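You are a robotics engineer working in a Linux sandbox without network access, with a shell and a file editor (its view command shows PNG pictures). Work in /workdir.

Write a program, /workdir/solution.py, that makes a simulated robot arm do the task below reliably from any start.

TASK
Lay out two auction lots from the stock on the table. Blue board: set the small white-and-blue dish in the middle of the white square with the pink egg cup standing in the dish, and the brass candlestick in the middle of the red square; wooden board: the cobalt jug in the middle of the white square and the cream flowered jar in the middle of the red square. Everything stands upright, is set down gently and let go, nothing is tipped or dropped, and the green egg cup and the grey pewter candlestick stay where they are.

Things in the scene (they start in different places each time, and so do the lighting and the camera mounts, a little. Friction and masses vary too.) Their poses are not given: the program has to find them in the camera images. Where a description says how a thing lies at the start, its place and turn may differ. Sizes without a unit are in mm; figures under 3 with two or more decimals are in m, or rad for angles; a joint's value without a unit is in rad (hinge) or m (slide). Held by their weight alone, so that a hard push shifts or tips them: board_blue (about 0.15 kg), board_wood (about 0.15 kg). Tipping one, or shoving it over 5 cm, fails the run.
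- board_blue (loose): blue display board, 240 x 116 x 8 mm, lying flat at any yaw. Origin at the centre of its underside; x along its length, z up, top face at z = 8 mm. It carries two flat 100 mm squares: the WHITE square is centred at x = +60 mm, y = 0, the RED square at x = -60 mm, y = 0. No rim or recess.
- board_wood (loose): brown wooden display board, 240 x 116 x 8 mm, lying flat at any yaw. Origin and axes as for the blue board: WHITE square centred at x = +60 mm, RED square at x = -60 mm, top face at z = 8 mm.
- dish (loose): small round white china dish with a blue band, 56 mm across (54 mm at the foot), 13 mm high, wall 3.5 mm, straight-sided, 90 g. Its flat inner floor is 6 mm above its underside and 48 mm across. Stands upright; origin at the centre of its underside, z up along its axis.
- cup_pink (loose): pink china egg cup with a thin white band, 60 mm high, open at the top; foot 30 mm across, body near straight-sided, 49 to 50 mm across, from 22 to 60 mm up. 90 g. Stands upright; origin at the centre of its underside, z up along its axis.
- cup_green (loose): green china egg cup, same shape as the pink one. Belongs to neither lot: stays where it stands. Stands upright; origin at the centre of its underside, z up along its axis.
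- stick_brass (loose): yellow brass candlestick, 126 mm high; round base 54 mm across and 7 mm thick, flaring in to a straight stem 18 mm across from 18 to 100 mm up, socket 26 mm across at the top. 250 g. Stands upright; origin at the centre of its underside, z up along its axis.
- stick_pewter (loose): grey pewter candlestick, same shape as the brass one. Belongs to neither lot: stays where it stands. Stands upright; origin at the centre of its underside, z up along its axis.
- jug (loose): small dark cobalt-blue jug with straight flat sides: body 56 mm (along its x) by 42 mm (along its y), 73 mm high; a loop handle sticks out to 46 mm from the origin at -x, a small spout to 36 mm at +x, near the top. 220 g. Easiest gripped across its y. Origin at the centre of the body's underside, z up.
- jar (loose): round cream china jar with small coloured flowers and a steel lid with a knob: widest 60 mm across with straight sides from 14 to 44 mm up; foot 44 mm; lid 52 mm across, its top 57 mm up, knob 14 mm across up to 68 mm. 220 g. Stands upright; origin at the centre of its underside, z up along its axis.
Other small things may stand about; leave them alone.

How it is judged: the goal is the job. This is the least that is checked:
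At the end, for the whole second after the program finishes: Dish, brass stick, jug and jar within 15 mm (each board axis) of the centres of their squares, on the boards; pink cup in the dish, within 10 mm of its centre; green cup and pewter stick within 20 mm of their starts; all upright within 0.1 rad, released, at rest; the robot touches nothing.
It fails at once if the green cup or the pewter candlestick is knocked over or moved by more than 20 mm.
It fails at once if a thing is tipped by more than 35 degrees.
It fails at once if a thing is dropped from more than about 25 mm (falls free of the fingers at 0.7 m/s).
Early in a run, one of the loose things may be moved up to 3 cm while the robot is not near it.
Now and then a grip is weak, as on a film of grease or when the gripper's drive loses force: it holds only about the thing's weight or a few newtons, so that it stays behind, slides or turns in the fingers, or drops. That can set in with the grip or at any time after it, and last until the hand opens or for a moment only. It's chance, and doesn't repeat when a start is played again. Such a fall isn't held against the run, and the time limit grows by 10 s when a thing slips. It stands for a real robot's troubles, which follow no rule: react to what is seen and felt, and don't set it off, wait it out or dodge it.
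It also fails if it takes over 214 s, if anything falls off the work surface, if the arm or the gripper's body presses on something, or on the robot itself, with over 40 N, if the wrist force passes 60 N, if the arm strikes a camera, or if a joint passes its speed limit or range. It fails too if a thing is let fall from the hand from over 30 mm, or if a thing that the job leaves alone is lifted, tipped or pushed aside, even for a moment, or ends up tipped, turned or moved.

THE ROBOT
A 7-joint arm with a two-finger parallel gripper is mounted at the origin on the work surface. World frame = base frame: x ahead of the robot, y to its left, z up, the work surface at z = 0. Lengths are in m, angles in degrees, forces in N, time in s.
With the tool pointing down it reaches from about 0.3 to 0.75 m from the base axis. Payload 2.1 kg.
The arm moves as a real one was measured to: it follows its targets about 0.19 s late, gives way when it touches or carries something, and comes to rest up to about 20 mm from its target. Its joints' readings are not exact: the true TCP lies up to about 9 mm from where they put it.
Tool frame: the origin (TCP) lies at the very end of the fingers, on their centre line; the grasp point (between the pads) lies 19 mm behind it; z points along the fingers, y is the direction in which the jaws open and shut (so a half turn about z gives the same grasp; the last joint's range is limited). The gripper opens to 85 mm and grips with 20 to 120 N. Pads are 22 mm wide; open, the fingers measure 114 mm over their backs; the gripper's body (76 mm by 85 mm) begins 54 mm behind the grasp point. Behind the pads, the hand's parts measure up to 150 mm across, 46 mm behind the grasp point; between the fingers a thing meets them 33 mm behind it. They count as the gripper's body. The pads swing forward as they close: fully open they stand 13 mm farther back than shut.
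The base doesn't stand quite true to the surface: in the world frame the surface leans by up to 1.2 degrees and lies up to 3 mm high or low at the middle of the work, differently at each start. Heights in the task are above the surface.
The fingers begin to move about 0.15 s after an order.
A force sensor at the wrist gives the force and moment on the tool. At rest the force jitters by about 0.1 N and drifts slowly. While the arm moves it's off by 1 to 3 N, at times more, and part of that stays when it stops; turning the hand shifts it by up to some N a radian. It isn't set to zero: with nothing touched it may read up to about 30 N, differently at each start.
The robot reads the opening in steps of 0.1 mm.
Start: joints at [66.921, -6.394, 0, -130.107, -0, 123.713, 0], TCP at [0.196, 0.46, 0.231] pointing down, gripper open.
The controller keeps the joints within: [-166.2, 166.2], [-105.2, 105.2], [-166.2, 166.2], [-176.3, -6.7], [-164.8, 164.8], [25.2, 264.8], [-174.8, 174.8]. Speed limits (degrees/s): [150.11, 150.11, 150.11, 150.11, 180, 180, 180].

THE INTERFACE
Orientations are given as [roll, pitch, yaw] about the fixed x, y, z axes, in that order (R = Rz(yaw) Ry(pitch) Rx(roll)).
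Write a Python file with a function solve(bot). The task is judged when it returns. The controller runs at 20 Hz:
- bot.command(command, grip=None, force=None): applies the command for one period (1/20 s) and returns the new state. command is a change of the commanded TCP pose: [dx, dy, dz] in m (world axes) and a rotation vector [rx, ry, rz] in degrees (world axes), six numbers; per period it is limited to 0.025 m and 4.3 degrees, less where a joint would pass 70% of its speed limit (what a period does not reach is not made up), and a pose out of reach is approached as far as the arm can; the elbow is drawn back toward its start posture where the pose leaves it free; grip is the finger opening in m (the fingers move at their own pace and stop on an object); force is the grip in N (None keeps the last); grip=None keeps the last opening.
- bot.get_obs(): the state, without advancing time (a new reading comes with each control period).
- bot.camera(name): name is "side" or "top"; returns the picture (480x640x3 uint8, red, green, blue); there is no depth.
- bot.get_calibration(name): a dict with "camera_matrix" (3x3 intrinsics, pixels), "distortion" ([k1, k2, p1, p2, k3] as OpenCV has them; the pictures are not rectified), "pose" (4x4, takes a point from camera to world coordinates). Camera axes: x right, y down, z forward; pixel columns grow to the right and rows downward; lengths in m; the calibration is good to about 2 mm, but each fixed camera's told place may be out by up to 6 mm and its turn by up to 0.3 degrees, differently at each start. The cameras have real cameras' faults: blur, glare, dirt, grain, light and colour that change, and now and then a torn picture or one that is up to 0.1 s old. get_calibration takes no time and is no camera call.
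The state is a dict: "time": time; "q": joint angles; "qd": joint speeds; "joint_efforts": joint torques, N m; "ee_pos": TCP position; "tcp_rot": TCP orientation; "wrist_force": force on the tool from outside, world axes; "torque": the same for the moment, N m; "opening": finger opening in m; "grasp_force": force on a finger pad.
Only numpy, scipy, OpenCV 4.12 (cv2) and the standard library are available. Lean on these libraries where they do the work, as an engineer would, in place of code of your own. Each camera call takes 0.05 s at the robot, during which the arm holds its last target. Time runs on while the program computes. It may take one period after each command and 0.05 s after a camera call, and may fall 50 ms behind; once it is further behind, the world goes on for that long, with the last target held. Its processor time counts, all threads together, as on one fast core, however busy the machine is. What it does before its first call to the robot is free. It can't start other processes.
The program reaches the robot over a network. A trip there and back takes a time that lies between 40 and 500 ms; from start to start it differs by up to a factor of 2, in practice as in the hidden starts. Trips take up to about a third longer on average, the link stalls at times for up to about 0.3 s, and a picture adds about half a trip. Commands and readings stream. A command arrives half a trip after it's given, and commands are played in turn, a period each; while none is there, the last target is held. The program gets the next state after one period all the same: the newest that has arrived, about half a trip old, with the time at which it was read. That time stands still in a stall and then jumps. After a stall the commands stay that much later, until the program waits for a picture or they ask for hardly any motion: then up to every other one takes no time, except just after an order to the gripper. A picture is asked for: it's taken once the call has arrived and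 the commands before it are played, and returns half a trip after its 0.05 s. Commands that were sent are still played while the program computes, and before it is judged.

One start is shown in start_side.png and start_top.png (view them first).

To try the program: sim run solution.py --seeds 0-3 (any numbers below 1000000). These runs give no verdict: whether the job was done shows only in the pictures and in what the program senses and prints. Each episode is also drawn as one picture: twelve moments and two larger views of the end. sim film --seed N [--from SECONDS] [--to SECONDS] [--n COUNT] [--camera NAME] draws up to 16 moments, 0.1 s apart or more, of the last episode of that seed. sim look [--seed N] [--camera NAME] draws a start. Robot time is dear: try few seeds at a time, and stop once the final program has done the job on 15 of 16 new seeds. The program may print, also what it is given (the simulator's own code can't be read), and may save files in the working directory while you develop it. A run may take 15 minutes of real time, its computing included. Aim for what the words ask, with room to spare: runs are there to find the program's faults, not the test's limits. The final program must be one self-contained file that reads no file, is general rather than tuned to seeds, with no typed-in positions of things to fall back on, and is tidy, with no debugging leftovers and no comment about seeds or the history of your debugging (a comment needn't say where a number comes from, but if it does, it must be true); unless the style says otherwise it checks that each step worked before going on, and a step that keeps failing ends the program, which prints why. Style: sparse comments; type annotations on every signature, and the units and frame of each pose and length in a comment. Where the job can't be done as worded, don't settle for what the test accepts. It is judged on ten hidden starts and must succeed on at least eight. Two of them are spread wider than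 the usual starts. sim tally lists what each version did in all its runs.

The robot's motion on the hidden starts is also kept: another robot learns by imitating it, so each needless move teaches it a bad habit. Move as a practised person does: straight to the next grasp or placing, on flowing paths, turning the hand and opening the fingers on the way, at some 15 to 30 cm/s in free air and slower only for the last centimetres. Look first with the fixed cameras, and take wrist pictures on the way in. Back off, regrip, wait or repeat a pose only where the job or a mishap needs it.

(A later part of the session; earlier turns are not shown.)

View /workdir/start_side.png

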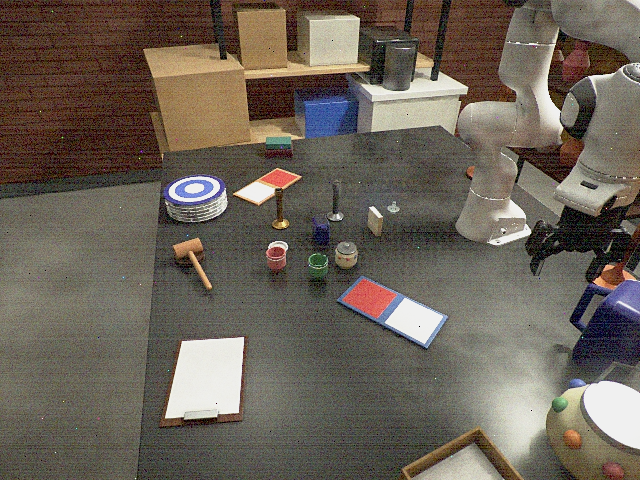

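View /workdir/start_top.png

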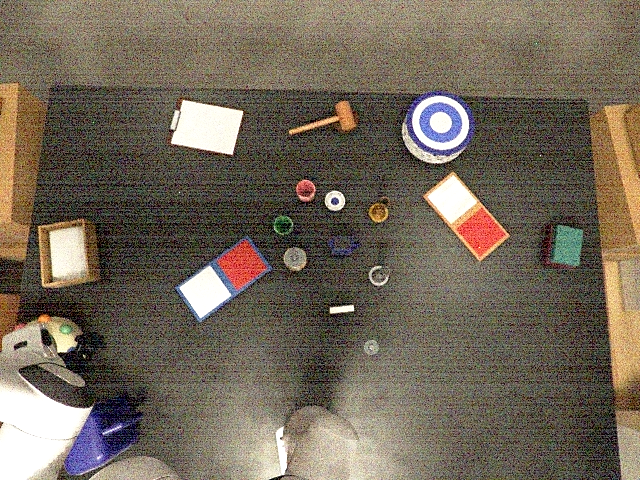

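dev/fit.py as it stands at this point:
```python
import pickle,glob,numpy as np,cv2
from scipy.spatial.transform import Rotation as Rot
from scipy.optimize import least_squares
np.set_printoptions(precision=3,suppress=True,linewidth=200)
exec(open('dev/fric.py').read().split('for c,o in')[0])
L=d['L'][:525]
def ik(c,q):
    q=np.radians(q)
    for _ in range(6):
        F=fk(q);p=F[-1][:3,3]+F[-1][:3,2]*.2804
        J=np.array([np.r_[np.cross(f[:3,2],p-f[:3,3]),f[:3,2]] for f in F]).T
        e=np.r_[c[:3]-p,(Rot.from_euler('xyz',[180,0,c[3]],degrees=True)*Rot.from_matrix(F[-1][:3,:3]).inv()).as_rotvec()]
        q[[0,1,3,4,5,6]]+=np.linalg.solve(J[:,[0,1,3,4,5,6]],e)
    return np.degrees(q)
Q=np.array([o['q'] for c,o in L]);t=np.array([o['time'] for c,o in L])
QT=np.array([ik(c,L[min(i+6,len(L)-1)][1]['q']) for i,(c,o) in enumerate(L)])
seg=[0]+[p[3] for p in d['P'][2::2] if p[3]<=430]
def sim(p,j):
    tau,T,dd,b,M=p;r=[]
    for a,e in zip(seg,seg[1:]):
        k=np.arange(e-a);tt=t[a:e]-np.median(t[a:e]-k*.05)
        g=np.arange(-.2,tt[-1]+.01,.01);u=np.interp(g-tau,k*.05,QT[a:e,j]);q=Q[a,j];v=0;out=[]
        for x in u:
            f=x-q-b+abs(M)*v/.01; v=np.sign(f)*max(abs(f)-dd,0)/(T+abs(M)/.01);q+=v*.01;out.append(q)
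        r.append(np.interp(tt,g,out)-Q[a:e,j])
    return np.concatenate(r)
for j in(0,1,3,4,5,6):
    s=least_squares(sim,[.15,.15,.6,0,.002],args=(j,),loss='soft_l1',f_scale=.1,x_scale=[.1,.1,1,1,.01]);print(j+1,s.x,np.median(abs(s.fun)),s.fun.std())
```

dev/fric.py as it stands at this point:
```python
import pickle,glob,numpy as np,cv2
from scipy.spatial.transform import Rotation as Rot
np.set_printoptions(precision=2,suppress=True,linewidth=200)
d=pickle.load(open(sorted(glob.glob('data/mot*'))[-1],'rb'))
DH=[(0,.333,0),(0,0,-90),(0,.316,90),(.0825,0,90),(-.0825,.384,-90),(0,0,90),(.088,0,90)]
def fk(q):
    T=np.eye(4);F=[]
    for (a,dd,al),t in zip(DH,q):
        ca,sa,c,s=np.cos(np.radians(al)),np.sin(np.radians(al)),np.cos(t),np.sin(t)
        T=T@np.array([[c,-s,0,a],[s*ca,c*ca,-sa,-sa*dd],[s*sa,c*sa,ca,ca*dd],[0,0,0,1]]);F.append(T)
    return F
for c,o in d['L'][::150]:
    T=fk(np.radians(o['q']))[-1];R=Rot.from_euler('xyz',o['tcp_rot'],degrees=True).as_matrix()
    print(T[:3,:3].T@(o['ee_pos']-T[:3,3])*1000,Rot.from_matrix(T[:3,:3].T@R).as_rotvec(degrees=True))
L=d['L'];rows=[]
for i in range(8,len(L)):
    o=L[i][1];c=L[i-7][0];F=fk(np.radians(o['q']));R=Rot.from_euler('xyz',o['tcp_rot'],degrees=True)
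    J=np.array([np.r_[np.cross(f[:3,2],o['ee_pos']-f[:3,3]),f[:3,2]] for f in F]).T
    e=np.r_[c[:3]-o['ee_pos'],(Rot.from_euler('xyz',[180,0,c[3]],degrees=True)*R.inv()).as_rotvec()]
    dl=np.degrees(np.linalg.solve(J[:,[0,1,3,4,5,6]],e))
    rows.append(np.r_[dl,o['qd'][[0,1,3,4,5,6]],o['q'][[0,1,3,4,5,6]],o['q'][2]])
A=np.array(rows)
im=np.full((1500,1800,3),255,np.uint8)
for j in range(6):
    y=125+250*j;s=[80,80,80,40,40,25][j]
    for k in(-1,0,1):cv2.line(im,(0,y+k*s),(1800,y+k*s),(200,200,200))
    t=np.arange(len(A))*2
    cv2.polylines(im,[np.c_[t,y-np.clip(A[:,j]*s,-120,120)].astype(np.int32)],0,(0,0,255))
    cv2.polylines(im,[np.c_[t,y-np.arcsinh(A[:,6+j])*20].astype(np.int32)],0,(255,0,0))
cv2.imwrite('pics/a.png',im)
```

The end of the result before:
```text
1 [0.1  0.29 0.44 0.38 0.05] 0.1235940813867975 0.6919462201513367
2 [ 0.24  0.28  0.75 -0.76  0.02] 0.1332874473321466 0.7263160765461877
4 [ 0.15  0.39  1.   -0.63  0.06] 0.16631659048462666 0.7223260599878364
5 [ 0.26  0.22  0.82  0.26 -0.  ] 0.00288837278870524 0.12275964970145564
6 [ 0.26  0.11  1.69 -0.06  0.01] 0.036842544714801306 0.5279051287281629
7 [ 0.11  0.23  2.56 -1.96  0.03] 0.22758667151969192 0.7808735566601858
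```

```bash
cd /workdir; cat > dev/fit2.py <<'E'
exec(open('dev/fit.py').read().split('def sim')[0].replace("[:525]","").replace("len(L)-1)][1]","len(L)-1)][1]"))
I=[0,1,3,4,5,6]
def jac(q):
    F=fk(np.radians(q));p=F[-1][:3,3]+F[-1][:3,2]*.2804
    return F,p
QD=np.array([o['qd'] for c,o in L])
# quasi-static samples: slow or just stopped
segs=[0]+[p[3] for p in d['P'][2::2]]+[len(L)]
T0=np.zeros(len(L))
for a,e in zip(segs,segs[1:]): k=np.arange(e-a);T0[a:e]=a+(t[a:e]-np.median(t[a:e]-k*.05))/.05
def terms(lag,tool):
    out=[]
    for i in range(len(L)):
        F,p=jac(Q[i]);p=F[-1][:3,3]+F[-1][:3,2]*tool
        J=np.array([np.r_[np.cross(f[:3,2],p-f[:3,3]),f[:3,2]] for f in F]).T
        c=np.array([np.interp(T0[i]-lag,np.arange(len(L)),[l[0][k] for l in L]) for k in range(4)])
        out.append((J,np.radians(ik(c,Q[i])-Q[i])))
    return out
im=np.full((1500,1800,3),255,np.uint8)
for tool,col in((.107,(0,0,255)),(.2804,(0,160,0))):
  A=np.array([(J.T@np.diag([750]*3+[15]*3)@J+np.diag([40,30,50,25,35,25,10]))@dl for J,dl in terms(7,tool)])[:,I]
  for j in range(6):
    y=125+250*j;s=[40,40,40,80,80,80][j]
    for k in(-1,0,1):cv2.line(im,(0,y+k*s),(1800,y+k*s),(200,200,200))
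    x=np.arange(len(A))*2
    cv2.polylines(im,[np.c_[x,y-np.clip(A[:,j]*s,-120,120)].astype(np.int32)],0,col)
    cv2.polylines(im,[np.c_[x,y-np.arcsinh(QD[:,I[j]])*20].astype(np.int32)],0,(255,0,0))
cv2.imwrite('pics/a.png',im)
E
python3 dev/fit2.py
```

View /workdir/pics/a.png

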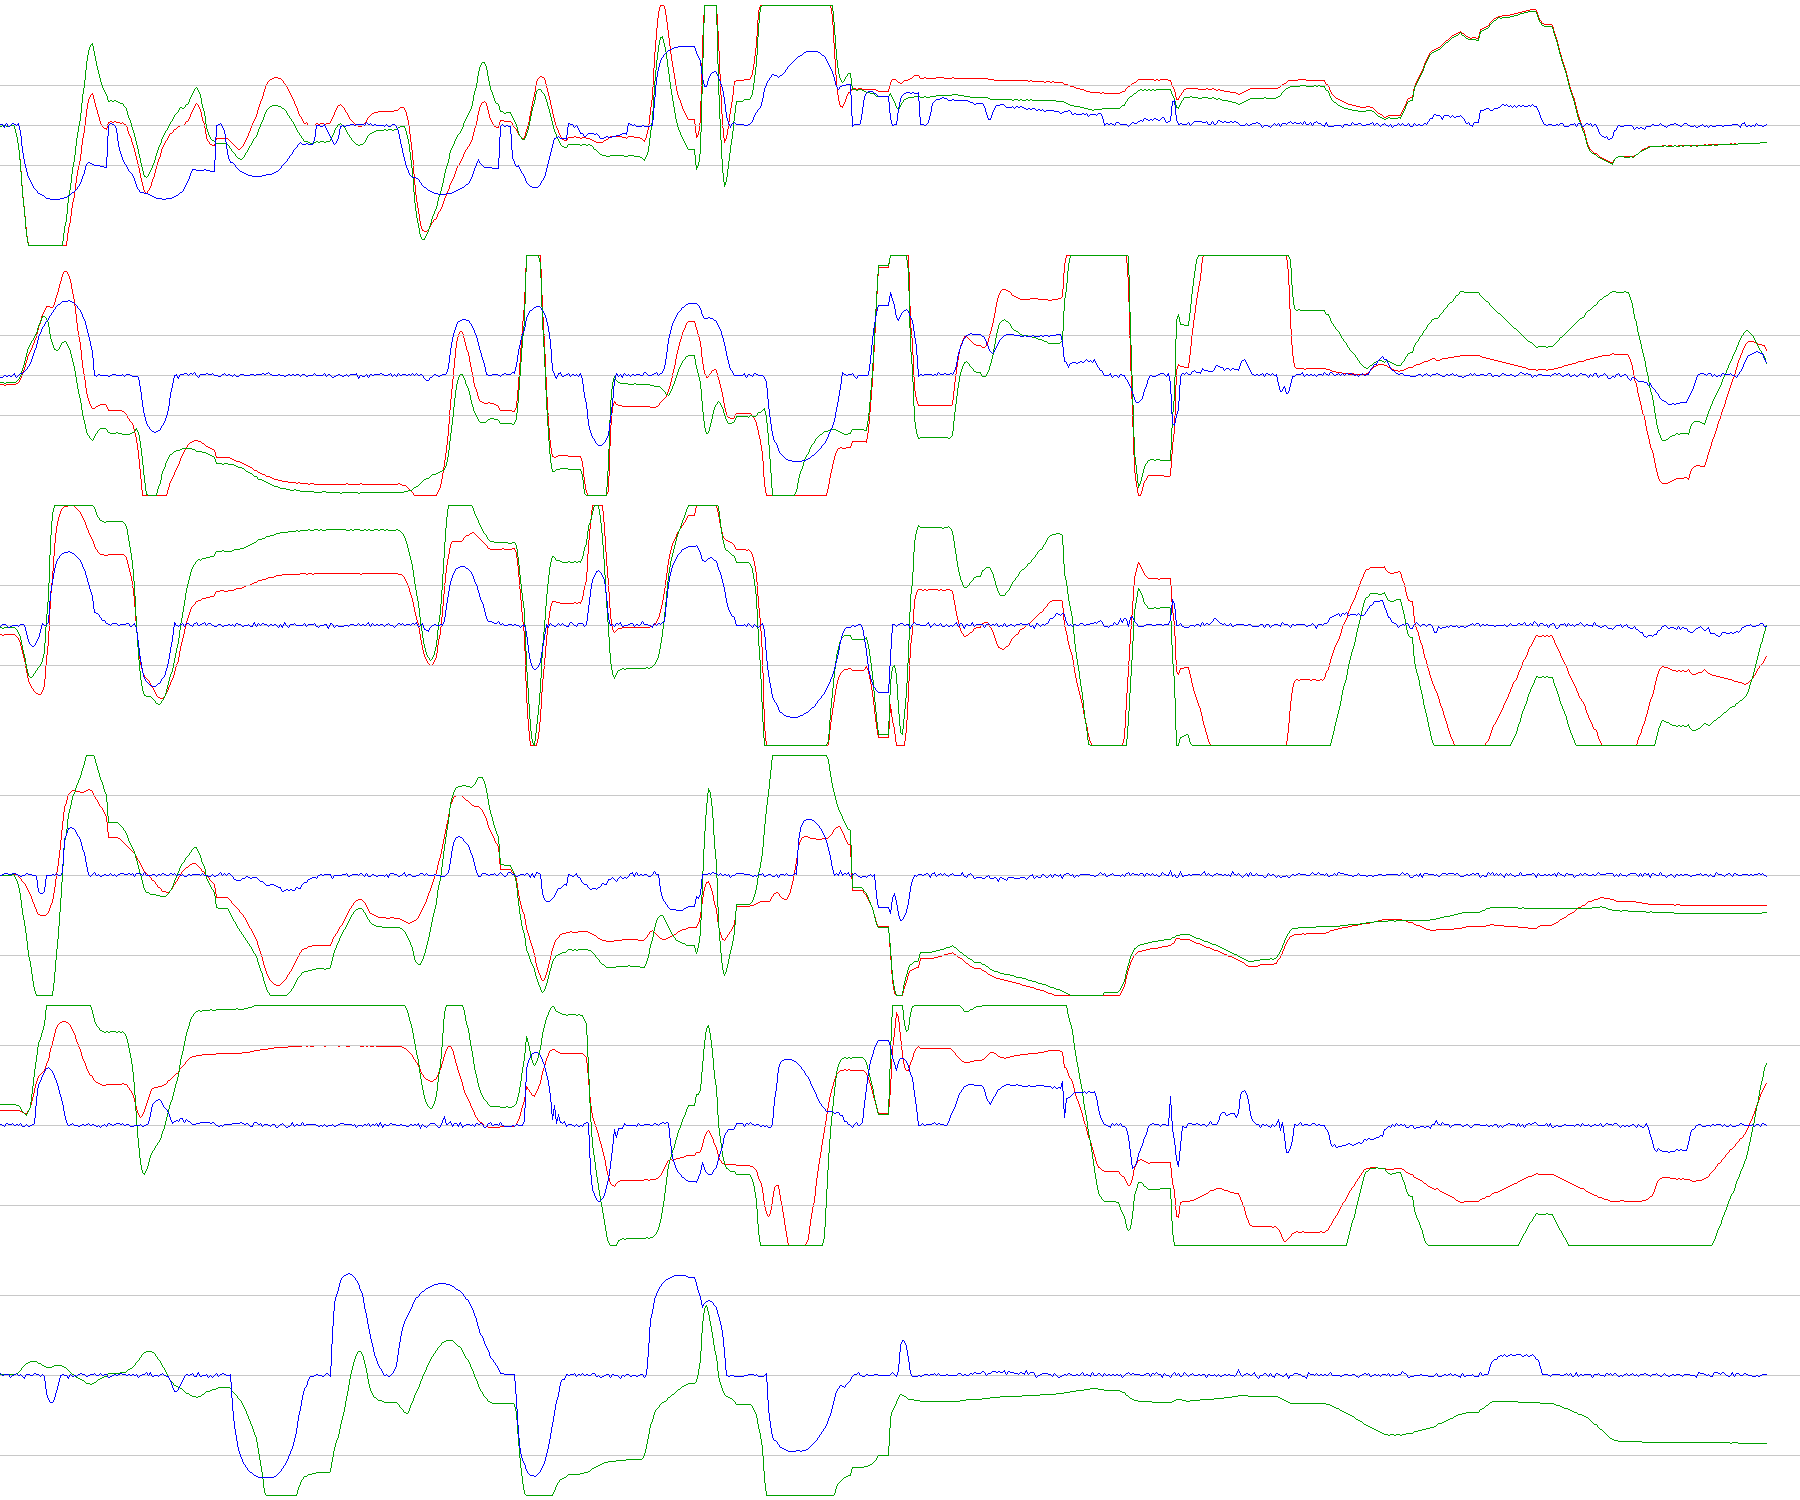

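```bash
cd /workdir; cat > dev/p1.py <<'E'
"""Lay out two auction lots.

Things, and two marks on the wrist, are found by matching the edges of rendered models. One Kalman
filter ties cameras, table, joint readings and things together. Lengths are in m and angles in rad
unless a comment says otherwise. The tool frame has its origin at the TCP and z along the fingers.
"""
from __future__ import annotations

from dataclasses import dataclass
from typing import Any, Callable, Iterable, NamedTuple, Sequence

import cv2
import numpy as np
from scipy.spatial.transform import Rotation

cv2.setNumThreads(1)

Array = np.ndarray
Colour = tuple[int, int, int]
Part = tuple[Array, Colour]  # convex solid: corners (m, frame of its owner) and RGB
Patch = tuple[Array, Colour]  # convex outline (px) and RGB


class Failure(Exception):
    """The job cannot go on."""


# ---------------------------------------------------------------- shapes

def lathe(colour: Colour, *profile: tuple[float, float]) -> Part:
    """Solid of revolution from (radius, height) in mm, own frame."""
    a = np.linspace(0, 2 * np.pi, 20, endpoint=False)
    return np.vstack([np.c_[r * np.cos(a), r * np.sin(a), 0 * a + z] for r, z in profile]) / 1000, colour


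def box(colour: Colour, xs: Sequence[float], ys: Sequence[float], zs: Sequence[float]) -> Part:
    """Box from its extents in mm, own frame."""
    return np.array([(x, y, z) for x in xs for y in ys for z in zs], float) / 1000, colour


def egg_cup(outside: Colour, inside: Colour) -> list[Part]:
    return [lathe(outside, (15, 0), (14, 12)), lathe(outside, (15, 12), (24.5, 22), (25, 48)),
            lathe(WHITE, (25.5, 48), (25.5, 50.5)), lathe(outside, (25, 51), (25, 60)), lathe(inside, (21, 60))]


def candlestick(base: Colour, flare: Colour, stem: Colour) -> list[Part]:
    return [lathe(base, (27, 0), (26, 7)), lathe(flare, (19, 7), (9, 18)), lathe(stem, (9, 18), (9, 100)),
            lathe(stem, (13, 104), (13, 126)), lathe(flare, (13, 126)), lathe((50, 45, 40), (9, 126))]


def half_board(frame: Colour, square: Colour) -> list[Part]:
    return [box(frame, (-60, 60), (-58, 58), (0, 8)), box(square, (-50, 50), (-50, 50), (8,))]


TABLE, BLACK, WHITE, RED = (78, 78, 76), (35, 35, 37), (238, 236, 232), (220, 60, 60)
BLUE, WOOD, COBALT = (65, 105, 185), (200, 130, 80), (45, 42, 130)
SHAPES = {  # parts are listed in the order they are painted
    "blue white": half_board(BLUE, WHITE), "blue red": half_board(BLUE, RED),
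    "wood white": half_board(WOOD, WHITE), "wood red": half_board(WOOD, RED),
    "dish": [lathe((190, 188, 185), (27, 0), (27.5, 6)), lathe((80, 75, 150), (28, 6), (28, 9)),
             lathe(WHITE, (28, 10), (28, 13)), lathe((70, 65, 165), (10.5, 6))],
    "pink cup": egg_cup((215, 105, 115), (165, 50, 60)),
    "green cup": egg_cup((80, 160, 95), (30, 100, 45)),
    "brass stick": candlestick((220, 165, 65), (175, 120, 40), (135, 92, 35)),
    "pewter stick": candlestick((180, 180, 180), (125, 125, 125), (92, 92, 92)),
    "jug": [box(COBALT, (-46, -28), (-5, 5), (20, 62)), box(COBALT, (28, 36), (-8, 8), (61, 73)),
            box(COBALT, (-28, 28), (-21, 21), (0, 71)), box((75, 75, 88), (-23, 23), (-16, 16), (73,))],
    "jar": [lathe((215, 200, 165), (22, 0), (30, 14), (30, 44), (26, 52)),
            lathe((150, 150, 150), (26, 53), (26, 56)), lathe((185, 185, 185), (7, 58), (7, 68))],
}
NAMES = list(SHAPES)
SQUARES, STOCK = NAMES[:4], NAMES[4:]
HEIGHT = {n: max(p[:, 2].max() for p, _ in s) for n, s in SHAPES.items()}
DISH_FLOOR = 0.006


def pose(position: Sequence[float], rotvec: Sequence[float] = (0, 0, 0)) -> Array:
    t = np.eye(4)
    t[:3, :3], t[:3, 3] = cv2.Rodrigues(np.array(rotvec, float))[0], position
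    return t


def placed(parts: Iterable[Part], t: Array) -> list[Part]:
    return [(p @ t[:3, :3].T + t[:3, 3], c) for p, c in parts]


# ---------------------------------------------------------------- robot geometry

LINKS = [pose((a, 0, 0), (np.radians(alpha), 0, 0)) @ pose((0, 0, d)) for a, d, alpha in (  # m, m, degrees
    (0, .333, 0), (0, 0, -90), (0, .316, 90), (.0825, 0, 90), (-.0825, .384, -90), (0, 0, 90), (.088, 0, 90))]
TOOL = pose((0, 0, 0.2804))  # TCP in the frame of joint 7
CAP = pose((0.0885, 0.0745, 0)) @ pose((0, 0, 0), (0, 0, -0.26)) @ pose((0, 0, 0), (-np.pi / 2, 0, 0))  # joint 6 frame
CAP_SHAPE = [lathe(WHITE, (70, 0)), lathe((85, 85, 85), (34.5, 0))]
COLLAR = pose((0, 0, -0.1734))  # where the white wrist meets the black gripper, tool frame


def frames(q: Array) -> list[Array]:
    """World poses of the seven joint frames and of the tool."""
    out = [np.eye(4)]
    for link, angle in zip(LINKS, q):
        out.append(out[-1] @ link @ pose((0, 0, 0), (0, 0, angle)))
    return out[1:] + [out[-1] @ TOOL]


def tip_setback(opening: float) -> float:
    """How far the finger tips stand behind the TCP."""
    return 0.0572 - float(np.sqrt(0.0575 ** 2 - (opening / 2 - 0.0057) ** 2))


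def finger_parts(opening: float) -> list[Part]:
    """Pads and linkages, tool frame."""
    y, z, parts = 500 * opening, -1000 * tip_setback(opening), []
    joints = [((y + 4, z - 2), (y + 7, z - 42), 11, 4), ((y + 7, z - 43), (y + 25, z - 51), 13, 6),
              ((y + 7, z - 45), (13, -102), 18, 5), ((y + 25, z - 51), (58 + y / 10, -88 + 1.8 * z), 12, 6),
              ((58 + y / 10, -88 + 1.8 * z), (30, -108), 8, 6)]
    for side in (-1, 1):
        for a, b, half, r in joints:
            ends = [box(BLACK, (-half, half), (side * (u - r), side * (u + r)), (v - r / 2, v + r / 2))[0]
                    for u, v in (a, b)]
            parts.append((np.vstack(ends), BLACK))
    return parts


def hand_parts(opening: float) -> list[Part]:
    """Fingers, gripper body and the white wrist above it, tool frame."""
    return finger_parts(opening) + [box(BLACK, (-28, 28), (-34, 34), (-130, -95)),
                                    lathe(BLACK, (37.5, -173), (37.5, -128)), lathe(WHITE, (43, -260), (43, -179))]


def arm_parts(f: list[Array]) -> list[Part]:
    """Generous bounds of the links down to the wrist's grip, world frame."""
    ball = lathe(WHITE, (600, -900), (1050, -300), (1050, 300), (600, 900))[0][::3]
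    o = [t[:3, 3] for t in f]
    fork = o[5] + 0.085 * f[5][:3, 2]
    spans = [(o[1], o[2], .08), (o[2], o[3], .095), (o[3], (o[3] + o[4]) / 2, .075), ((o[3] + o[4]) / 2, fork, .06),
             (fork, o[5] - 0.02 * f[5][:3, 2], .058), (o[5], o[6], .05),
             (o[6] - 0.05 * f[6][:3, 2], o[6] + 0.02 * f[6][:3, 2], .05)]
    grip = placed([box(WHITE, (25, 92), (-32, 32), (-218, -176))], f[7] @ pose((0, 0, 0), (0, 0, np.pi / 4)))
    return [(np.vstack([a + r * ball, b + r * ball]), WHITE) for a, b, r in spans] + grip


# ---------------------------------------------------------------- pictures

OPPONENT = np.array([[.3, .5, .2], [.9, -.9, 0], [.4, .4, -.8]], np.float32)
FINE = 4  # models are painted this many times finer than the picture


def edges(image: Array, floor: float | None = None) -> Array:
    """Colour gradients that saturate above `floor`, then their unsigned direction: 8 channels."""
    smooth = cv2.GaussianBlur(cv2.transform(image.astype(np.float32), OPPONENT), (3, 3), 0.65)
    gx, gy = cv2.Sobel(smooth, -1, 1, 0, scale=1 / 8), cv2.Sobel(smooth, -1, 0, 1, scale=1 / 8)
    xx, yy, xy = (cv2.transform(a * b, np.ones((1, 3))) for a, b in ((gx, gx), (gy, gy), (gx, gy)))
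    if floor is None:
        floor = float(np.hypot(7, 2.5 * np.sqrt(np.median((xx + yy)[::4, ::4]))))
    energy = xx + yy + floor ** 2
    norm = cv2.merge([1 / np.sqrt(energy)] * 3)
    return cv2.merge([gx * norm, gy * norm, 0.8 * (xx - yy) / energy, 1.6 * xy / energy])


def paint(canvas: Array, patches: Iterable[Patch], corner: Array) -> Array:
    for outline, colour in patches:
        cv2.fillConvexPoly(canvas, np.int32(((outline - corner + 0.5) * FINE - 0.5) * 16), colour, shift=4)
    return canvas


class Match(NamedTuple):
    score: float
    shift: Array  # px, from where the model was drawn
    visible: float  # share of the model's edges that is not hidden


NO_MATCH = Match(0.0, np.zeros(2), 0.0)


class Picture:
    def __init__(self, camera: str, image: Array) -> None:
        self.camera, self.image, self.edges = camera, image, edges(image)

    def scores(self, model: list[Patch], reach: int, behind: Sequence[Patch] = (), front: Sequence[Patch] = (),
               rim: bool = True) -> tuple[Array, float]:
        """Agreement for each shift up to `reach` px, and the visible share. Without `rim`, the first patch is backdrop."""
        points = np.vstack([outline for outline, _ in model[0 if rim else 1:]])
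        corner = np.floor(points.min(0)).astype(int) - 3
        w, h = np.ceil(points.max(0)).astype(int) + 4 - corner
        canvas = cv2.rectangle(np.empty((h * FINE, w * FINE, 3), np.uint8), (0, 0), (w * FINE, h * FINE), TABLE, -1)
        template = edges(cv2.resize(paint(canvas, [*behind, *model], corner), (w, h), interpolation=cv2.INTER_AREA), 14)
        own, hidden = (cv2.dilate(paint(np.zeros(canvas.shape[:2], np.uint8), [(o, (1, 1, 1)) for o, _ in patches],
                                        corner)[FINE // 2::FINE, FINE // 2::FINE], np.ones((size, size)))
                       for patches, size in ((model, 5), (front, 3)))
        energy = np.einsum("ijk,ijk->ij", template, template) * own
        mask = own * (1 - hidden)
        seen = float((energy * mask).sum())
        lo, hi = corner - reach, corner + (w, h) + reach
        a, b = np.maximum(lo, 0), np.minimum(hi, self.image.shape[1::-1])
        if seen < 10 or (a >= b).any():
            return np.zeros((2 * reach + 1, 2 * reach + 1), np.float32), 0.0
        window = np.zeros((h + 2 * reach, w + 2 * reach, 8), np.float32)
        window[a[1] - lo[1]:b[1] - lo[1], a[0] - lo[0]:b[0] - lo[0]] = self.edges[a[1]:b[1], a[0]:b[0]]
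        return cv2.matchTemplate(window, template * mask[..., None], cv2.TM_CCORR) / seen, seen / float(energy.sum())

    def match(self, model: list[Patch], reach: int, behind: Sequence[Patch] = (), front: Sequence[Patch] = (),
              rim: bool = True) -> Match:
        s, visible = self.scores(model, reach, behind, front, rim)
        _, best, _, (u, v) = cv2.minMaxLoc(s)
        if min(u, v) == 0 or max(u, v) == 2 * reach:
            return Match(0.0, np.zeros(2), visible)
        fine = [(c - a) / (2 * (2 * b - a - c) + 1e-9) for a, b, c in (s[v, u - 1:u + 2], s[v - 1:v + 2, u])]
        return Match(best, np.array([u, v]) - reach + fine, visible)


def peaks(values: Array, count: int, spacing: int) -> list[tuple[int, int]]:
    """The highest separate maxima as (column, row)."""
    values, out = values.copy(), []
    for _ in range(count):
        out.append(cv2.minMaxLoc(values)[3])
        cv2.circle(values, out[-1], spacing, -1e6, -1)
    return out


# ---------------------------------------------------------------- what is known of the scene

# Filter state: camera shifts (m) and turns, table height and slopes, joint offsets,
# the held thing's x and z in the tool frame, and each thing's world x and y.
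CAMERA = {"top": [0, 1, 2, 3, 4, 5], "side": [6, 7, 8, 9, 10, 11]}
SURFACE, JOINTS, HOLD = [12, 13, 14], list(range(15, 22)), [22, 23]
SPOT = {name: [24 + 2 * i, 25 + 2 * i] for i, name in enumerate(NAMES)}
PRIOR = np.r_[([.0035] * 3 + [.003] * 3) * 2, .002, .011, .011, [.004] * 7, .01, .01, [.03] * 2 * len(NAMES)]
MIDDLE = np.array([0.53, 0.0])  # middle of the arm's reach, world frame
REACH = (0.28, 0.80)  # from the base axis


def linearised(f: Callable[[Array], Array], x: Array, used: list[int]) -> tuple[Array, Array]:
    value = f(x)
    slope = np.zeros((len(value), len(x)))
    for i in used:
        nudged = x.copy()
        nudged[i] += 1e-5
        slope[:, i] = (f(nudged) - value) / 1e-5
    return value, slope


def within_reach(xy: Array) -> Array:
    r = np.linalg.norm(xy, axis=-1)
    return (r > REACH[0]) & (r < REACH[1]) & (xy[..., 0] > 0.2)


class Scene:
    def __init__(self, calibration: dict[str, dict[str, Array]]) -> None:
        self.calibration = calibration
        self.x, self.cov = np.zeros(len(PRIOR)), np.diag(PRIOR ** 2)
        self.yaw = dict.fromkeys(NAMES, 0.0)  # world frame
        self.standing: list[str] = []  # found, and not in the hand
        self.clutter = np.zeros((0, 2))  # world x, y of anything else on the table

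    def xy(self, name: str) -> Array:
        return self.x[SPOT[name]]

    def camera(self, camera: str, x: Array) -> Array:
        """World pose of a camera."""
        return self.calibration[camera]["pose"] @ pose(x[CAMERA[camera][:3]], x[CAMERA[camera][3:]])

    def project(self, camera: str, points: Array, x: Array) -> Array:
        """World points to px."""
        t, c = self.camera(camera, x), self.calibration[camera]
        local = (points.reshape(-1, 3) - t[:3, 3]) @ t[:3, :3]
        return cv2.projectPoints(local, np.zeros(3), np.zeros(3), c["camera_matrix"], c["distortion"])[0][:, 0]

    def unproject(self, camera: str, pixels: Array, height: float) -> Array:
        """Px to world x, y at a height above the table."""
        t, c = self.camera(camera, self.x), self.calibration[camera]
        rays = cv2.undistortPoints(np.float64(pixels).reshape(-1, 1, 2), c["camera_matrix"], c["distortion"])[:, 0]
        rays = np.c_[rays, np.ones(len(rays))] @ t[:3, :3].T
        normal = np.r_[-self.x[SURFACE[1:]], 1]
        along = (self.table(t[:2, 3], self.x) + height - t[2, 3]) / (rays @ normal)
        return t[:2, 3] + rays[:, :2] * along[:, None]

    def patches(self, camera: str, parts: Sequence[Part]) -> list[Patch]:
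        pixels = np.float32(self.project(camera, np.vstack([p for p, _ in parts]), self.x))
        pieces = np.split(pixels, np.cumsum([len(p) for p, _ in parts])[:-1])
        return [(cv2.convexHull(piece)[:, 0], colour) for piece, (_, colour) in zip(pieces, parts)]

    def table(self, xy: Array, x: Array) -> float:
        """World z of the table."""
        return float(x[SURFACE[0]] + x[SURFACE[1:]] @ (xy - MIDDLE))

    def support(self, name: str, xy: Array) -> float:
        """Height above the table of what the thing would stand on at a world x, y."""
        if name in SQUARES:
            return 0.0
        if name == "pink cup" and "dish" in self.standing and np.linalg.norm(xy - self.xy("dish")) < 0.02:
            return self.support("dish", self.xy("dish")) + DISH_FLOOR
        return max([HEIGHT[s] for s in SQUARES if s in self.standing and max(abs(self.offset(s, xy))) < 0.06], default=0.0)

    def offset(self, name: str, xy: Array) -> Array:
        """World x, y in a thing's own frame."""
        c, s = np.cos(self.yaw[name]), np.sin(self.yaw[name])
        return np.array([[c, s], [-s, c]]) @ (xy - self.xy(name))

    def base(self, name: str, xy: Array | None = None) -> Array:
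        """World position of the thing's underside, where it stands or at `xy`."""
        xy = self.xy(name) if xy is None else xy
        return np.r_[xy, self.table(xy, self.x) + self.support(name, xy)]

    def drawn(self, camera: str, name: str, xy: Array | None = None, yaw: float | None = None) -> list[Patch]:
        t = pose(self.base(name, xy), (0, 0, self.yaw[name] if yaw is None else yaw))
        return self.patches(camera, placed(SHAPES[name], t))

    def links(self, q: Array, x: Array) -> list[Array]:
        return frames(q + x[JOINTS])

    def fuse(self, f: Callable[[Array], Array], used: list[int], measured: Array, sigma: float, gate: float) -> bool:
        """Kalman update, unless the reading is over `gate` standard deviations off."""
        value, h = linearised(f, self.x, used)
        inverse = np.linalg.inv(h @ self.cov @ h.T + sigma ** 2 * np.eye(len(value)))
        miss = measured - value
        if miss @ inverse @ miss > gate ** 2:
            return False
        gain = self.cov @ h.T @ inverse
        self.x = self.x + gain @ miss
        self.cov = self.cov - gain @ h @ self.cov
        self.cov = (self.cov + self.cov.T) / 2
        return True

    def assign(self, slots: list[int], f: Callable[[Array], Array], used: list[int], sigma: float) -> None:
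        """Replace part of the state by a function of the state."""
        value, slope = linearised(f, self.x, used)
        step = np.eye(len(self.x))
        step[slots], self.x[slots] = slope, value
        self.cov = step @ self.cov @ step.T
        self.cov[slots, slots] += sigma ** 2

    def put(self, name: str, xy: Array) -> None:
        """Start over with a thing that is somewhere near a world x, y."""
        self.assign(SPOT[name], lambda x: xy, [], 0.03)
        if name not in self.standing:
            self.standing.append(name)

    def align_boards(self) -> None:
        for white, red in (SQUARES[:2], SQUARES[2:]):
            dx, dy = self.xy(white) - self.xy(red)
            if abs(np.hypot(dx, dy) - 0.12) < 0.006:
                self.yaw[white] = self.yaw[red] = float(np.arctan2(dy, dx))

    # ---- finding things anywhere

    def rate(self, pictures: Sequence[Picture], name: str, xy: Array, yaw: float) -> tuple[float, Array]:
        """How well the thing fits near a world x, y in the top and side pictures, and where."""
        top = pictures[0].match(self.drawn("top", name, xy, yaw), 5)
        centre = self.base(name, xy) + (0, 0, HEIGHT[name] / 2)
        xy = self.unproject("top", self.project("top", centre, self.x) + top.shift,
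                            self.support(name, xy) + HEIGHT[name] / 2)[0]
        side = pictures[1].scores(self.drawn("side", name, xy, yaw), 3)[0].max()
        return top.score + 0.7 * float(side), xy

    def find_boards(self, top: Picture) -> None:
        redness = cv2.transform(np.float32(top.image), np.array([[1, -1.8, 0.8]]))
        redness -= np.median(redness)
        options = []
        for u, v in peaks(cv2.blur(redness, (25, 25)) * self.workspace(), 4, 35):
            mask = np.zeros((redness.shape[0] + 2, redness.shape[1] + 2), np.uint8)
            level = np.median(redness[max(v - 8, 0):v + 8, max(u - 8, 0):u + 8])
            red = np.uint8(cv2.GaussianBlur(redness, (0, 0), 1.2) > 0.6 * level)
            red[v, u] = 1
            cv2.floodFill(red, mask, (u, v), 2)
            centre, _, angle = cv2.minAreaRect(np.float32(self.unproject("top", np.argwhere(red == 2)[:, ::-1], 0.008)))
            for yaw in np.radians(angle + np.arange(0, 360, 90)):
                spots = np.array(centre) + np.outer((0.12, 0), (np.cos(yaw), np.sin(yaw)))
                for names in (SQUARES[:2], SQUARES[2:]) if within_reach(spots).all() else ():
                    halves = [self.drawn("top", n, xy, yaw) for n, xy in zip(names, spots)]
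                    options.append((top.match(halves[0] + halves[1], 5).score, names, spots, yaw))
        pairs = [(a, b) for a in options for b in options
                 if a[1] == SQUARES[:2] and b[1] == SQUARES[2:] and np.linalg.norm(a[2][1] - b[2][1]) > 0.1]
        best = max(pairs, key=lambda p: p[0][0] + p[1][0], default=())
        if not best or min(b[0] for b in best) < 0.25:
            raise Failure("cannot find both boards")
        for _, names, spots, yaw in best:
            for name, xy in zip(names, spots):
                self.put(name, xy)
                self.yaw[name] = yaw

    def workspace(self) -> Array:
        """Mask of the top picture's pixels that show the table within reach."""
        grid = np.stack(np.meshgrid(np.arange(4, 640, 8), np.arange(4, 480, 8)), -1)
        mask = within_reach(self.unproject("top", grid, 0.03)).reshape(grid.shape[:2])
        return cv2.resize(np.uint8(mask), (640, 480), interpolation=cv2.INTER_NEAREST)

    def find_stock(self, pictures: Sequence[Picture], names: Sequence[str]) -> None:
        top, mask, reach, options = pictures[0], self.workspace(), 180, []
        for name in names:
            yaws = np.radians(np.arange(0, 360, 20)) if name == "jug" else [0.0]
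            maps = [top.scores(self.drawn("top", name, MIDDLE, yaw), reach)[0] for yaw in yaws[:9:2]]
            height = HEIGHT[name] / 2
            origin = self.project("top", self.base(name, MIDDLE) + (0, 0, height), self.x)[0]
            inside = cv2.getRectSubPix(mask, (2 * reach + 1, 2 * reach + 1), tuple(np.round(origin)))
            sites = peaks(np.max(maps, 0) * inside, 2 if name == "jug" else 6, 12)
            for xy in self.unproject("top", origin + np.array(sites) - reach, height):
                options += [(*self.rate(pictures, name, xy, yaw), name, yaw) for yaw in yaws]
        for score, xy, name, yaw in sorted(options, key=lambda o: -o[0]):
            taken = [n for n in self.standing if n in STOCK and {n, name} != {"dish", "pink cup"}]
            if score > 0.4 and name not in self.standing and all(np.linalg.norm(xy - self.xy(n)) > 0.04 for n in taken):
                self.put(name, xy)
                self.yaw[name] = yaw

    def find_clutter(self, top: Picture) -> None:
        """Sharp-edged bright spots within reach that are none of the known things."""
        grey = cv2.GaussianBlur(top.image.max(2), (0, 0), 1.0)
        found = (cv2.morphologyEx(grey, cv2.MORPH_TOPHAT, np.ones((9, 9))) > 25) | (cv2.Canny(grey, 110, 160) > 0)
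        known = np.zeros_like(grey)
        for name in self.standing:
            for outline, _ in self.drawn("top", name):
                cv2.fillConvexPoly(known, np.int32(outline), 1)
        found &= (cv2.dilate(known, np.ones((11, 11))) == 0) & (self.workspace() > 0)
        found &= grey > cv2.medianBlur(grey, 51).astype(int) + 15
        if found.any():
            cells = np.round(self.unproject("top", np.argwhere(found)[:, ::-1], 0.03) / 0.015)
            cells, counts = np.unique(cells, axis=0, return_counts=True)
            self.clutter = cells[counts >= 5] * 0.015

    # ---- following what is known

    def see_wrist(self, picture: Picture, q: Array, opening: float, sigma: float) -> bool:
        """Calibrate on the wrist's dark cap from above, or on the gripper from the side. Sigma is in px."""
        camera, f = picture.camera, self.links(q, self.x)
        if camera == "top":
            index, mark = 5, CAP
            match = picture.match(self.patches(camera, placed(CAP_SHAPE, f[5] @ CAP)), 14, rim=False)
        else:
            index, mark = 7, COLLAR
            match = picture.match(self.patches(camera, placed(hand_parts(opening), f[7])), 10,
                                  front=self.patches(camera, arm_parts(f)))

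        def pixel(x: Array) -> Array:
            return self.project(camera, (self.links(q, x)[index] @ mark)[:3, 3], x)[0]

        return match.score > 0.25 and match.visible > 0.3 and self.fuse(
            pixel, CAMERA[camera] + JOINTS, pixel(self.x) + match.shift, sigma, 4.5)

    def see_things(self, picture: Picture, q: Array, opening: float, names: Iterable[str], reach: int = 17) -> set[str]:
        """Update the named things that the picture shows, and return them."""
        camera, f = picture.camera, self.links(q, self.x)
        eye = self.camera(camera, self.x)[:2, 3]
        robot = arm_parts(f) + placed(hand_parts(opening), f[7])
        robot_patches = self.patches(camera, robot)
        drawings = {n: self.drawn(camera, n) for n in self.standing}
        seen = set()
        for name in [n for n in names if n in self.standing]:
            distance = np.linalg.norm(self.xy(name) - eye)
            front = [patch for patch, (corners, _) in zip(robot_patches, robot) if camera == "top" or name in SQUARES
                     or np.linalg.norm(corners.mean(0)[:2] - eye) < distance + 0.02]
            behind = [p for n in SQUARES if n in drawings and n != name for p in drawings[n]]
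            for other in STOCK:
                if other in drawings and other != name:
                    covers = (name in SQUARES or HEIGHT[other] > HEIGHT[name] if camera == "top" or name in SQUARES
                              or name == "dish" or other == "dish" else np.linalg.norm(self.xy(other) - eye) < distance)
                    (front if covers else behind).extend(drawings[other])
            if self.track(picture, name, behind, front, reach):
                seen.add(name)
                drawings[name] = self.drawn(camera, name)
        self.align_boards()
        return seen

    def track(self, picture: Picture, name: str, behind: list[Patch], front: list[Patch], reach: int) -> bool:
        camera = picture.camera

        def pixel(x: Array) -> Array:
            xy = x[SPOT[name]]
            return self.project(camera, np.r_[xy, self.table(xy, x) + height], x)[0]

        def look(xy: Array, yaw: float, px: int) -> Match:
            return picture.match(self.drawn(camera, name, xy, yaw), px, behind, front)

        xy, yaw = self.xy(name), self.yaw[name]
        height = self.support(name, xy) + HEIGHT[name] * (1 if name in SQUARES else 0.5)
        match, origin = look(xy, yaw, reach), pixel(self.x)
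        if match.visible < 0.35 or match.score < 0.25:
            return False
        shifted = np.linalg.norm(match.shift) > 2
        if shifted:
            if match.score < 1.2 * look(xy, yaw, 2).score:
                return False
            origin = origin + match.shift
            xy = self.unproject(camera, origin, height)[0]
            match = look(xy, yaw, 3)
        if name == "jug" or name in SQUARES and shifted:
            turns = np.radians([-24, -16, -8, 0, 8, 16, 24] if shifted else [-7, 0, 7])
            tries = [look(xy, yaw + turn, 3) for turn in turns]
            i = int(np.argmax([t.score for t in tries]))
            match, yaw = tries[i], yaw + turns[i]
            if 0 < i < len(turns) - 1:
                a, b, c = (t.score for t in tries[i - 1:i + 2])
                yaw += (turns[1] - turns[0]) * (c - a) / (2 * (2 * b - a - c) + 1e-9)
        if match.visible < 0.35 or match.score < 0.25:
            return False
        sigma = 0.2 / (min(match.score, 0.7) * match.visible)
        update = (pixel, CAMERA[camera] + SURFACE + SPOT[name], origin + match.shift, sigma)
        if not self.fuse(*update, 4):
            if match.score < 0.35 or match.visible < 0.5:
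                return False
            self.put(name, xy)
            self.fuse(*update, np.inf)
        if match.visible > 0.7 and (camera == "top" or shifted):
            self.yaw[name] = yaw
        return True

    def survey(self, pictures: Sequence[Picture], q: Array, opening: float) -> None:
        """Find everything in a top and a side picture."""
        self.standing.clear()
        self.find_boards(pictures[0])
        for picture in pictures:
            self.see_things(picture, q, opening, SQUARES, 9)
        self.find_stock(pictures, STOCK)
        for picture in pictures:
            self.see_things(picture, q, opening, STOCK, 4)
        self.find_clutter(pictures[0])
E
cat > dev/t1.py <<'E'
import sys;sys.path.insert(0,'dev')
import pickle,glob,time
from p1 import *
np.set_printoptions(precision=1,suppress=True,linewidth=200)
def overlay(sc,im,cam,crop,s=3,extra=()):
    x0,y0,w,h=crop
    o=cv2.resize(im[y0:y0+h,x0:x0+w,::-1],None,fx=s,fy=s,interpolation=cv2.INTER_CUBIC)
    P=lambda p:np.int32(((p-(x0,y0)+.5)*s-.5)*16)
    for n in sc.standing:
        dr=sc.drawn(cam,n)
        for p,_ in (dr[0],dr[-1]): cv2.polylines(o,[P(p)],1,(0,255,255),1,cv2.LINE_AA,4)
        cv2.putText(o,n[:3],tuple(P(dr[0][0].max(0))//16),0,.5,(0,255,0))
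    for p,_ in extra: cv2.polylines(o,[P(p)],1,(255,0,255),1,cv2.LINE_AA,4)
    if len(sc.clutter):
      for p in sc.project(cam,np.c_[sc.clutter,np.full(len(sc.clutter),.03)],sc.x): cv2.circle(o,tuple(P(p)//16),2,(0,0,255),-1)
    return o
if __name__=='__main__':
  out=[]
  for f in sorted(glob.glob('data/cap*')):
    d=pickle.load(open(f,'rb'));t=time.process_time()
    sc=Scene(d['cal']);pics=[Picture(n,np.uint8(np.mean(d[n][:3],0))) for n in('top','side')]
    q=np.radians(d['obs']['q'])
    sc.survey(pics,q,.085);t=time.process_time()-t
    print(f'{t:.2f}',sc.x[:15]*1000,set(NAMES)-set(sc.standing),len(sc.clutter))
    for p in pics:
        print('   ',' '.join('%s %.2f(%.1f)'%(n[:3],(m:=p.match(sc.drawn(p.camera,n),3)).score,np.hypot(*m.shift)) for n in NAMES if n in sc.standing))
    xy=np.array([sc.xy(n) for n in STOCK]);D=np.linalg.norm(xy[:,None]-xy,axis=2)+np.eye(7);print('    min dist',D.min()*1000,xy.min(0)*1000,xy.max(0)*1000,[round(np.linalg.norm(sc.xy(a+' white')-sc.xy(a+' red'))*1000,1) for a in('blue','wood')])
    out.append(overlay(sc,pics[0].image,'top',(110,120,420,250),1.5 if 0 else 2))
  for k in range(0,len(out),6): cv2.imwrite(f'pics/a{k//6}.png',np.vstack([np.hstack(out[i:i+2]) for i in range(k,k+6,2)]))
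E
python3 dev/t1.py
```

```text
1.57 [  1.5  -0.9   1.    0.7   1.4  -0.5   1.5   0.7  -1.1  -1.2   1.1   0.9   0.2 -13.1  -1.6] set() 72
    blu 0.90(0.3) blu 0.93(0.1) woo 0.86(0.1) woo 0.98(0.0) dis 1.01(0.0) pin 0.99(0.0) gre 0.95(0.1) bra 0.88(0.1) pew 0.93(0.1) jug 0.74(0.3) jar 0.87(0.1)
    blu 0.87(0.2) blu 0.81(0.2) woo 0.81(0.2) woo 0.84(0.1) dis 0.82(0.0) pin 0.75(0.1) gre 0.73(0.0) bra 0.70(0.1) pew 0.25(0.8) jug 0.51(0.8) jar 0.68(0.4)
    min dist 84.59655660215654 [ 499.2 -127.5] [654.7 204.3] [np.float64(118.3), np.float64(118.6)]
1.37 [ 1.3  1.3  2.7 -1.2  0.7 -2.  -0.7 -0.4 -2.4  1.2  0.7  1.6  0.4 -3.4 11.7] set() 74
    blu 0.86(0.1) blu 0.90(0.2) woo 0.88(0.1) woo 0.97(0.1) dis 0.94(0.1) pin 0.96(0.1) gre 0.95(0.1) bra 0.91(0.1) pew 0.80(0.1) jug 0.63(0.3) jar 0.72(0.2)
    blu 0.90(0.3) blu 0.89(0.3) woo 0.71(0.3) woo 0.88(0.4) dis 0.58(0.1) pin 0.83(0.2) gre 0.75(0.2) bra 0.75(0.1) pew 0.42(0.3) jug 0.61(0.4) jar 0.71(0.1)
    min dist 86.73547940567633 [ 423.6 -116.8] [698.3 172.8] [np.float64(119.5), np.float64(119.1)]
1.42 [ 0.5  0.2  1.8 -0.1 -0.1 -0.2 -0.  -0.9 -1.3  2.2  0.6 -0.2  0.1 10.2 11.4] set() 65
    blu 0.72(0.4) blu 0.68(0.2) woo 0.85(0.1) woo 0.92(0.1) dis 0.97(0.1) pin 0.98(0.0) gre 0.90(0.0) bra 0.90(0.0) pew 0.75(0.1) jug 0.45(0.2) jar 0.91(0.1)
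    blu 0.95(0.2) blu 0.93(0.1) woo 0.87(0.2) woo 0.92(0.1) dis 0.96(0.3) pin 0.92(0.1) gre 0.87(0.0) bra 0.64(0.1) pew 0.58(0.3) jug 0.55(0.2) jar 0.93(0.4)
    min dist 84.95710219635133 [ 462.4 -175. ] [689.  117.9] [np.float64(118.8), np.float64(118.2)]
1.41 [ 0.1  0.1  0.2  0.4 -1.1 -2.7  0.   1.3  0.7  0.9  2.2  2.   0.6 -2.9 17.2] set() 70
    blu 0.96(0.4) blu 0.96(0.3) woo 0.68(0.1) woo 0.91(0.2) dis 1.03(0.0) pin 0.98(0.1) gre 1.01(0.1) bra 0.84(0.1) pew 0.89(0.1) jug 0.68(0.2) jar 0.88(0.1)
    blu 0.83(0.1) blu 0.83(0.2) woo 0.73(0.2) woo 0.81(0.1) dis 0.92(0.1) pin 0.75(0.2) gre 0.76(0.1) bra 0.69(0.2) pew 0.33(0.9) jug 0.68(0.1) jar 0.78(0.2)
    min dist 86.84493453672215 [ 477.6 -179.3] [691.3 173.2] [np.float64(119.1), np.float64(118.6)]
1.27 [-0.3 -0.4 -0.   0.3 -1.4  0.7 -0.1  0.1  0.6  1.4  0.2 -1.1  0.1 18.3 -0.7] {'jug'} 67
    blu 0.90(0.4) blu 0.90(0.1) woo 0.85(0.2) woo 0.94(0.0) dis 0.92(0.1) pin 1.05(0.1) gre 0.96(0.1) bra 0.85(0.0) pew 0.74(0.0) jar 0.70(0.3)
    blu 0.97(0.1) blu 0.87(0.2) woo 0.89(0.1) woo 0.95(0.1) dis 0.94(0.1) pin 0.91(0.1) gre 0.79(0.3) bra 0.71(0.1) pew 0.00(0.0) jar 0.93(0.4)
    min dist 75.51720961137916 [   0.  -133.7] [612.2 197.5] [np.float64(119.7), np.float64(117.6)]
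1.37 [ 0.2 -0.6  0.5  0.3 -0.  -1.7  0.7  0.  -0.1 -0.5  1.8  1.2  0.1 -2.4 -4.9] set() 83
    blu 0.91(0.2) blu 0.90(0.1) woo 0.84(0.2) woo 0.95(0.2) dis 0.99(0.0) pin 0.98(0.1) gre 1.00(0.0) bra 0.89(0.1) pew 0.92(0.0) jug 0.70(0.2) jar 0.88(0.1)
    blu 0.77(0.1) blu 0.72(0.1) woo 0.76(0.2) woo 0.72(0.2) dis 0.65(0.1) pin 0.69(0.1) gre 0.58(0.0) bra 0.42(0.8) pew 0.32(0.1) jug 0.37(0.7) jar 0.68(0.1)
    min dist 79.50694364546517 [ 444.8 -142.1] [677.4 210.7] [np.float64(118.4), np.float64(118.3)]
1.40 [ 0.3 -0.1 -0.5 -0.2 -1.5  1.9  0.2  1.9  1.3  0.3 -1.8  0.1  0.6 -7.8  1.2] set() 72
    blu 0.81(0.2) blu 0.86(0.2) woo 0.81(0.1) woo 0.88(0.1) dis 0.99(0.1) pin 0.98(0.1) gre 0.81(0.1) bra 0.82(0.1) pew 0.86(0.1) jug 0.38(0.5) jar 0.82(0.0)
    blu 0.78(0.3) blu 0.83(0.2) woo 0.80(0.2) woo 0.79(0.3) dis 0.81(0.3) pin 0.84(0.1) gre 0.71(0.0) bra 0.62(0.3) pew 0.60(0.1) jug 0.57(0.5) jar 0.89(0.0)
    min dist 79.62248483267734 [ 447.1 -184.3] [710.3 167.3] [np.float64(119.8), np.float64(118.2)]
1.68 [ 0.5 -0.2 -0.2  1.  -1.  -0.3  0.3  2.3  1.2  0.9  1.  -0.1  0.8  5.9 15.7] set() 69
    blu 0.92(0.3) blu 0.90(0.2) woo 0.86(0.1) woo 0.95(0.3) dis 0.93(0.1) pin 1.03(0.1) gre 0.97(0.1) bra 0.84(0.1) pew 0.77(0.1) jug 0.63(0.1) jar 0.69(0.3)
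    blu 0.92(0.0) blu 0.80(0.1) woo 0.81(0.2) woo 0.90(0.2) dis 0.82(0.3) pin 0.77(0.1) gre 0.68(0.1) bra 0.53(0.1) pew 0.55(0.3) jug 0.58(0.2) jar 0.79(0.3)
    min dist 83.62228539871599 [ 407.5 -149.4] [697.6  98.4] [np.float64(119.9), np.float64(117.9)]
1.58 [ 1.3  0.7  1.  -0.7  0.1 -0.4 -0.3  1.9 -0.3 -1.2 -0.1  0.7  0.8 -3.  -5.1] set() 67
    blu 0.92(0.2) blu 0.90(0.1) woo 0.87(0.0) woo 0.98(0.2) dis 0.99(0.1) pin 1.02(0.1) gre 1.01(0.1) bra 0.85(0.0) pew 0.92(0.1) jug 0.64(0.2) jar 0.82(0.0)
    blu 0.67(0.0) blu 0.71(0.2) woo 0.77(0.1) woo 0.67(0.4) dis 0.67(0.1) pin 0.62(0.1) gre 0.49(0.2) bra 0.67(0.1) pew 0.45(0.5) jug 0.49(0.2) jar 0.63(0.1)
    min dist 77.88858632362961 [ 443.8 -168.5] [617.6 210.2] [np.float64(118.5), np.float64(117.3)]
1.36 [ -1.2   1.2   0.8  -0.9  -1.5  -2.5  -1.4  -2.5  -0.4   1.8   0.5   2.   -0.4 -10.6  -1.4] set() 45
    blu 0.69(0.3) blu 0.80(0.2) woo 0.52(0.4) woo 0.70(0.2) dis 0.92(0.0) pin 0.86(0.1) gre 0.88(0.0) bra 0.78(0.1) pew 0.83(0.1) jug 0.54(0.2) jar 0.78(0.1)
    blu 0.95(0.2) blu 0.85(0.1) woo 0.84(0.1) woo 0.84(0.4) dis 0.78(0.1) pin 0.83(0.1) gre 0.73(0.1) bra 0.61(0.1) pew 0.51(0.3) jug 0.58(0.2) jar 0.85(0.2)
    min dist 82.24449513795318 [ 457.5 -195.9] [647.3 138. ] [np.float64(119.8), np.float64(118.0)]
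1.81 [ -0.2  -0.8  -0.    1.1  -1.1  -1.3   1.1   0.5   0.8   0.6   1.7   1.5   0.2 -13.2   7.5] set() 76
    blu 0.91(0.1) blu 0.94(0.2) woo 0.86(0.2) woo 0.96(0.1) dis 1.01(0.1) pin 1.01(0.1) gre 0.96(0.1) bra 0.93(0.0) pew 0.79(0.0) jug 0.50(0.1) jar 0.89(0.3)
    blu 0.88(0.3) blu 0.82(0.2) woo 0.80(0.1) woo 0.80(0.3) dis 0.74(0.2) pin 0.74(0.2) gre 0.66(0.1) bra 0.66(0.1) pew 0.50(0.2) jug 0.49(0.1) jar 0.75(0.1)
    min dist 92.25406136691215 [ 400.8 -158.9] [652.1 158.7] [np.float64(119.3), np.float64(117.4)]
1.83 [ 0.4 -3.3 -0.1  2.8 -0.2 -0.9  3.6 -0.3  0.7  0.4  4.3 -0.2 -0.1 11.2 -7.5] set() 21
    blu 0.68(0.1) blu 0.84(0.0) woo 0.64(0.3) woo 0.66(0.1) dis 0.94(0.1) pin 0.81(0.0) gre 0.72(0.1) bra 0.66(0.0) pew 0.88(0.1) jug 0.61(0.1) jar 0.76(0.1)
    blu 0.56(0.3) blu 0.80(0.1) woo 0.76(0.1) woo 0.82(0.2) dis 0.67(0.0) pin 0.74(0.2) gre 0.43(0.1) bra 0.67(0.1) pew 0.57(0.5) jug 0.50(0.5) jar 0.62(0.3)
    min dist 70.9143840969742 [ 444.  -164.2] [666.9 119.3] [np.float64(118.5), np.float64(118.4)]
```

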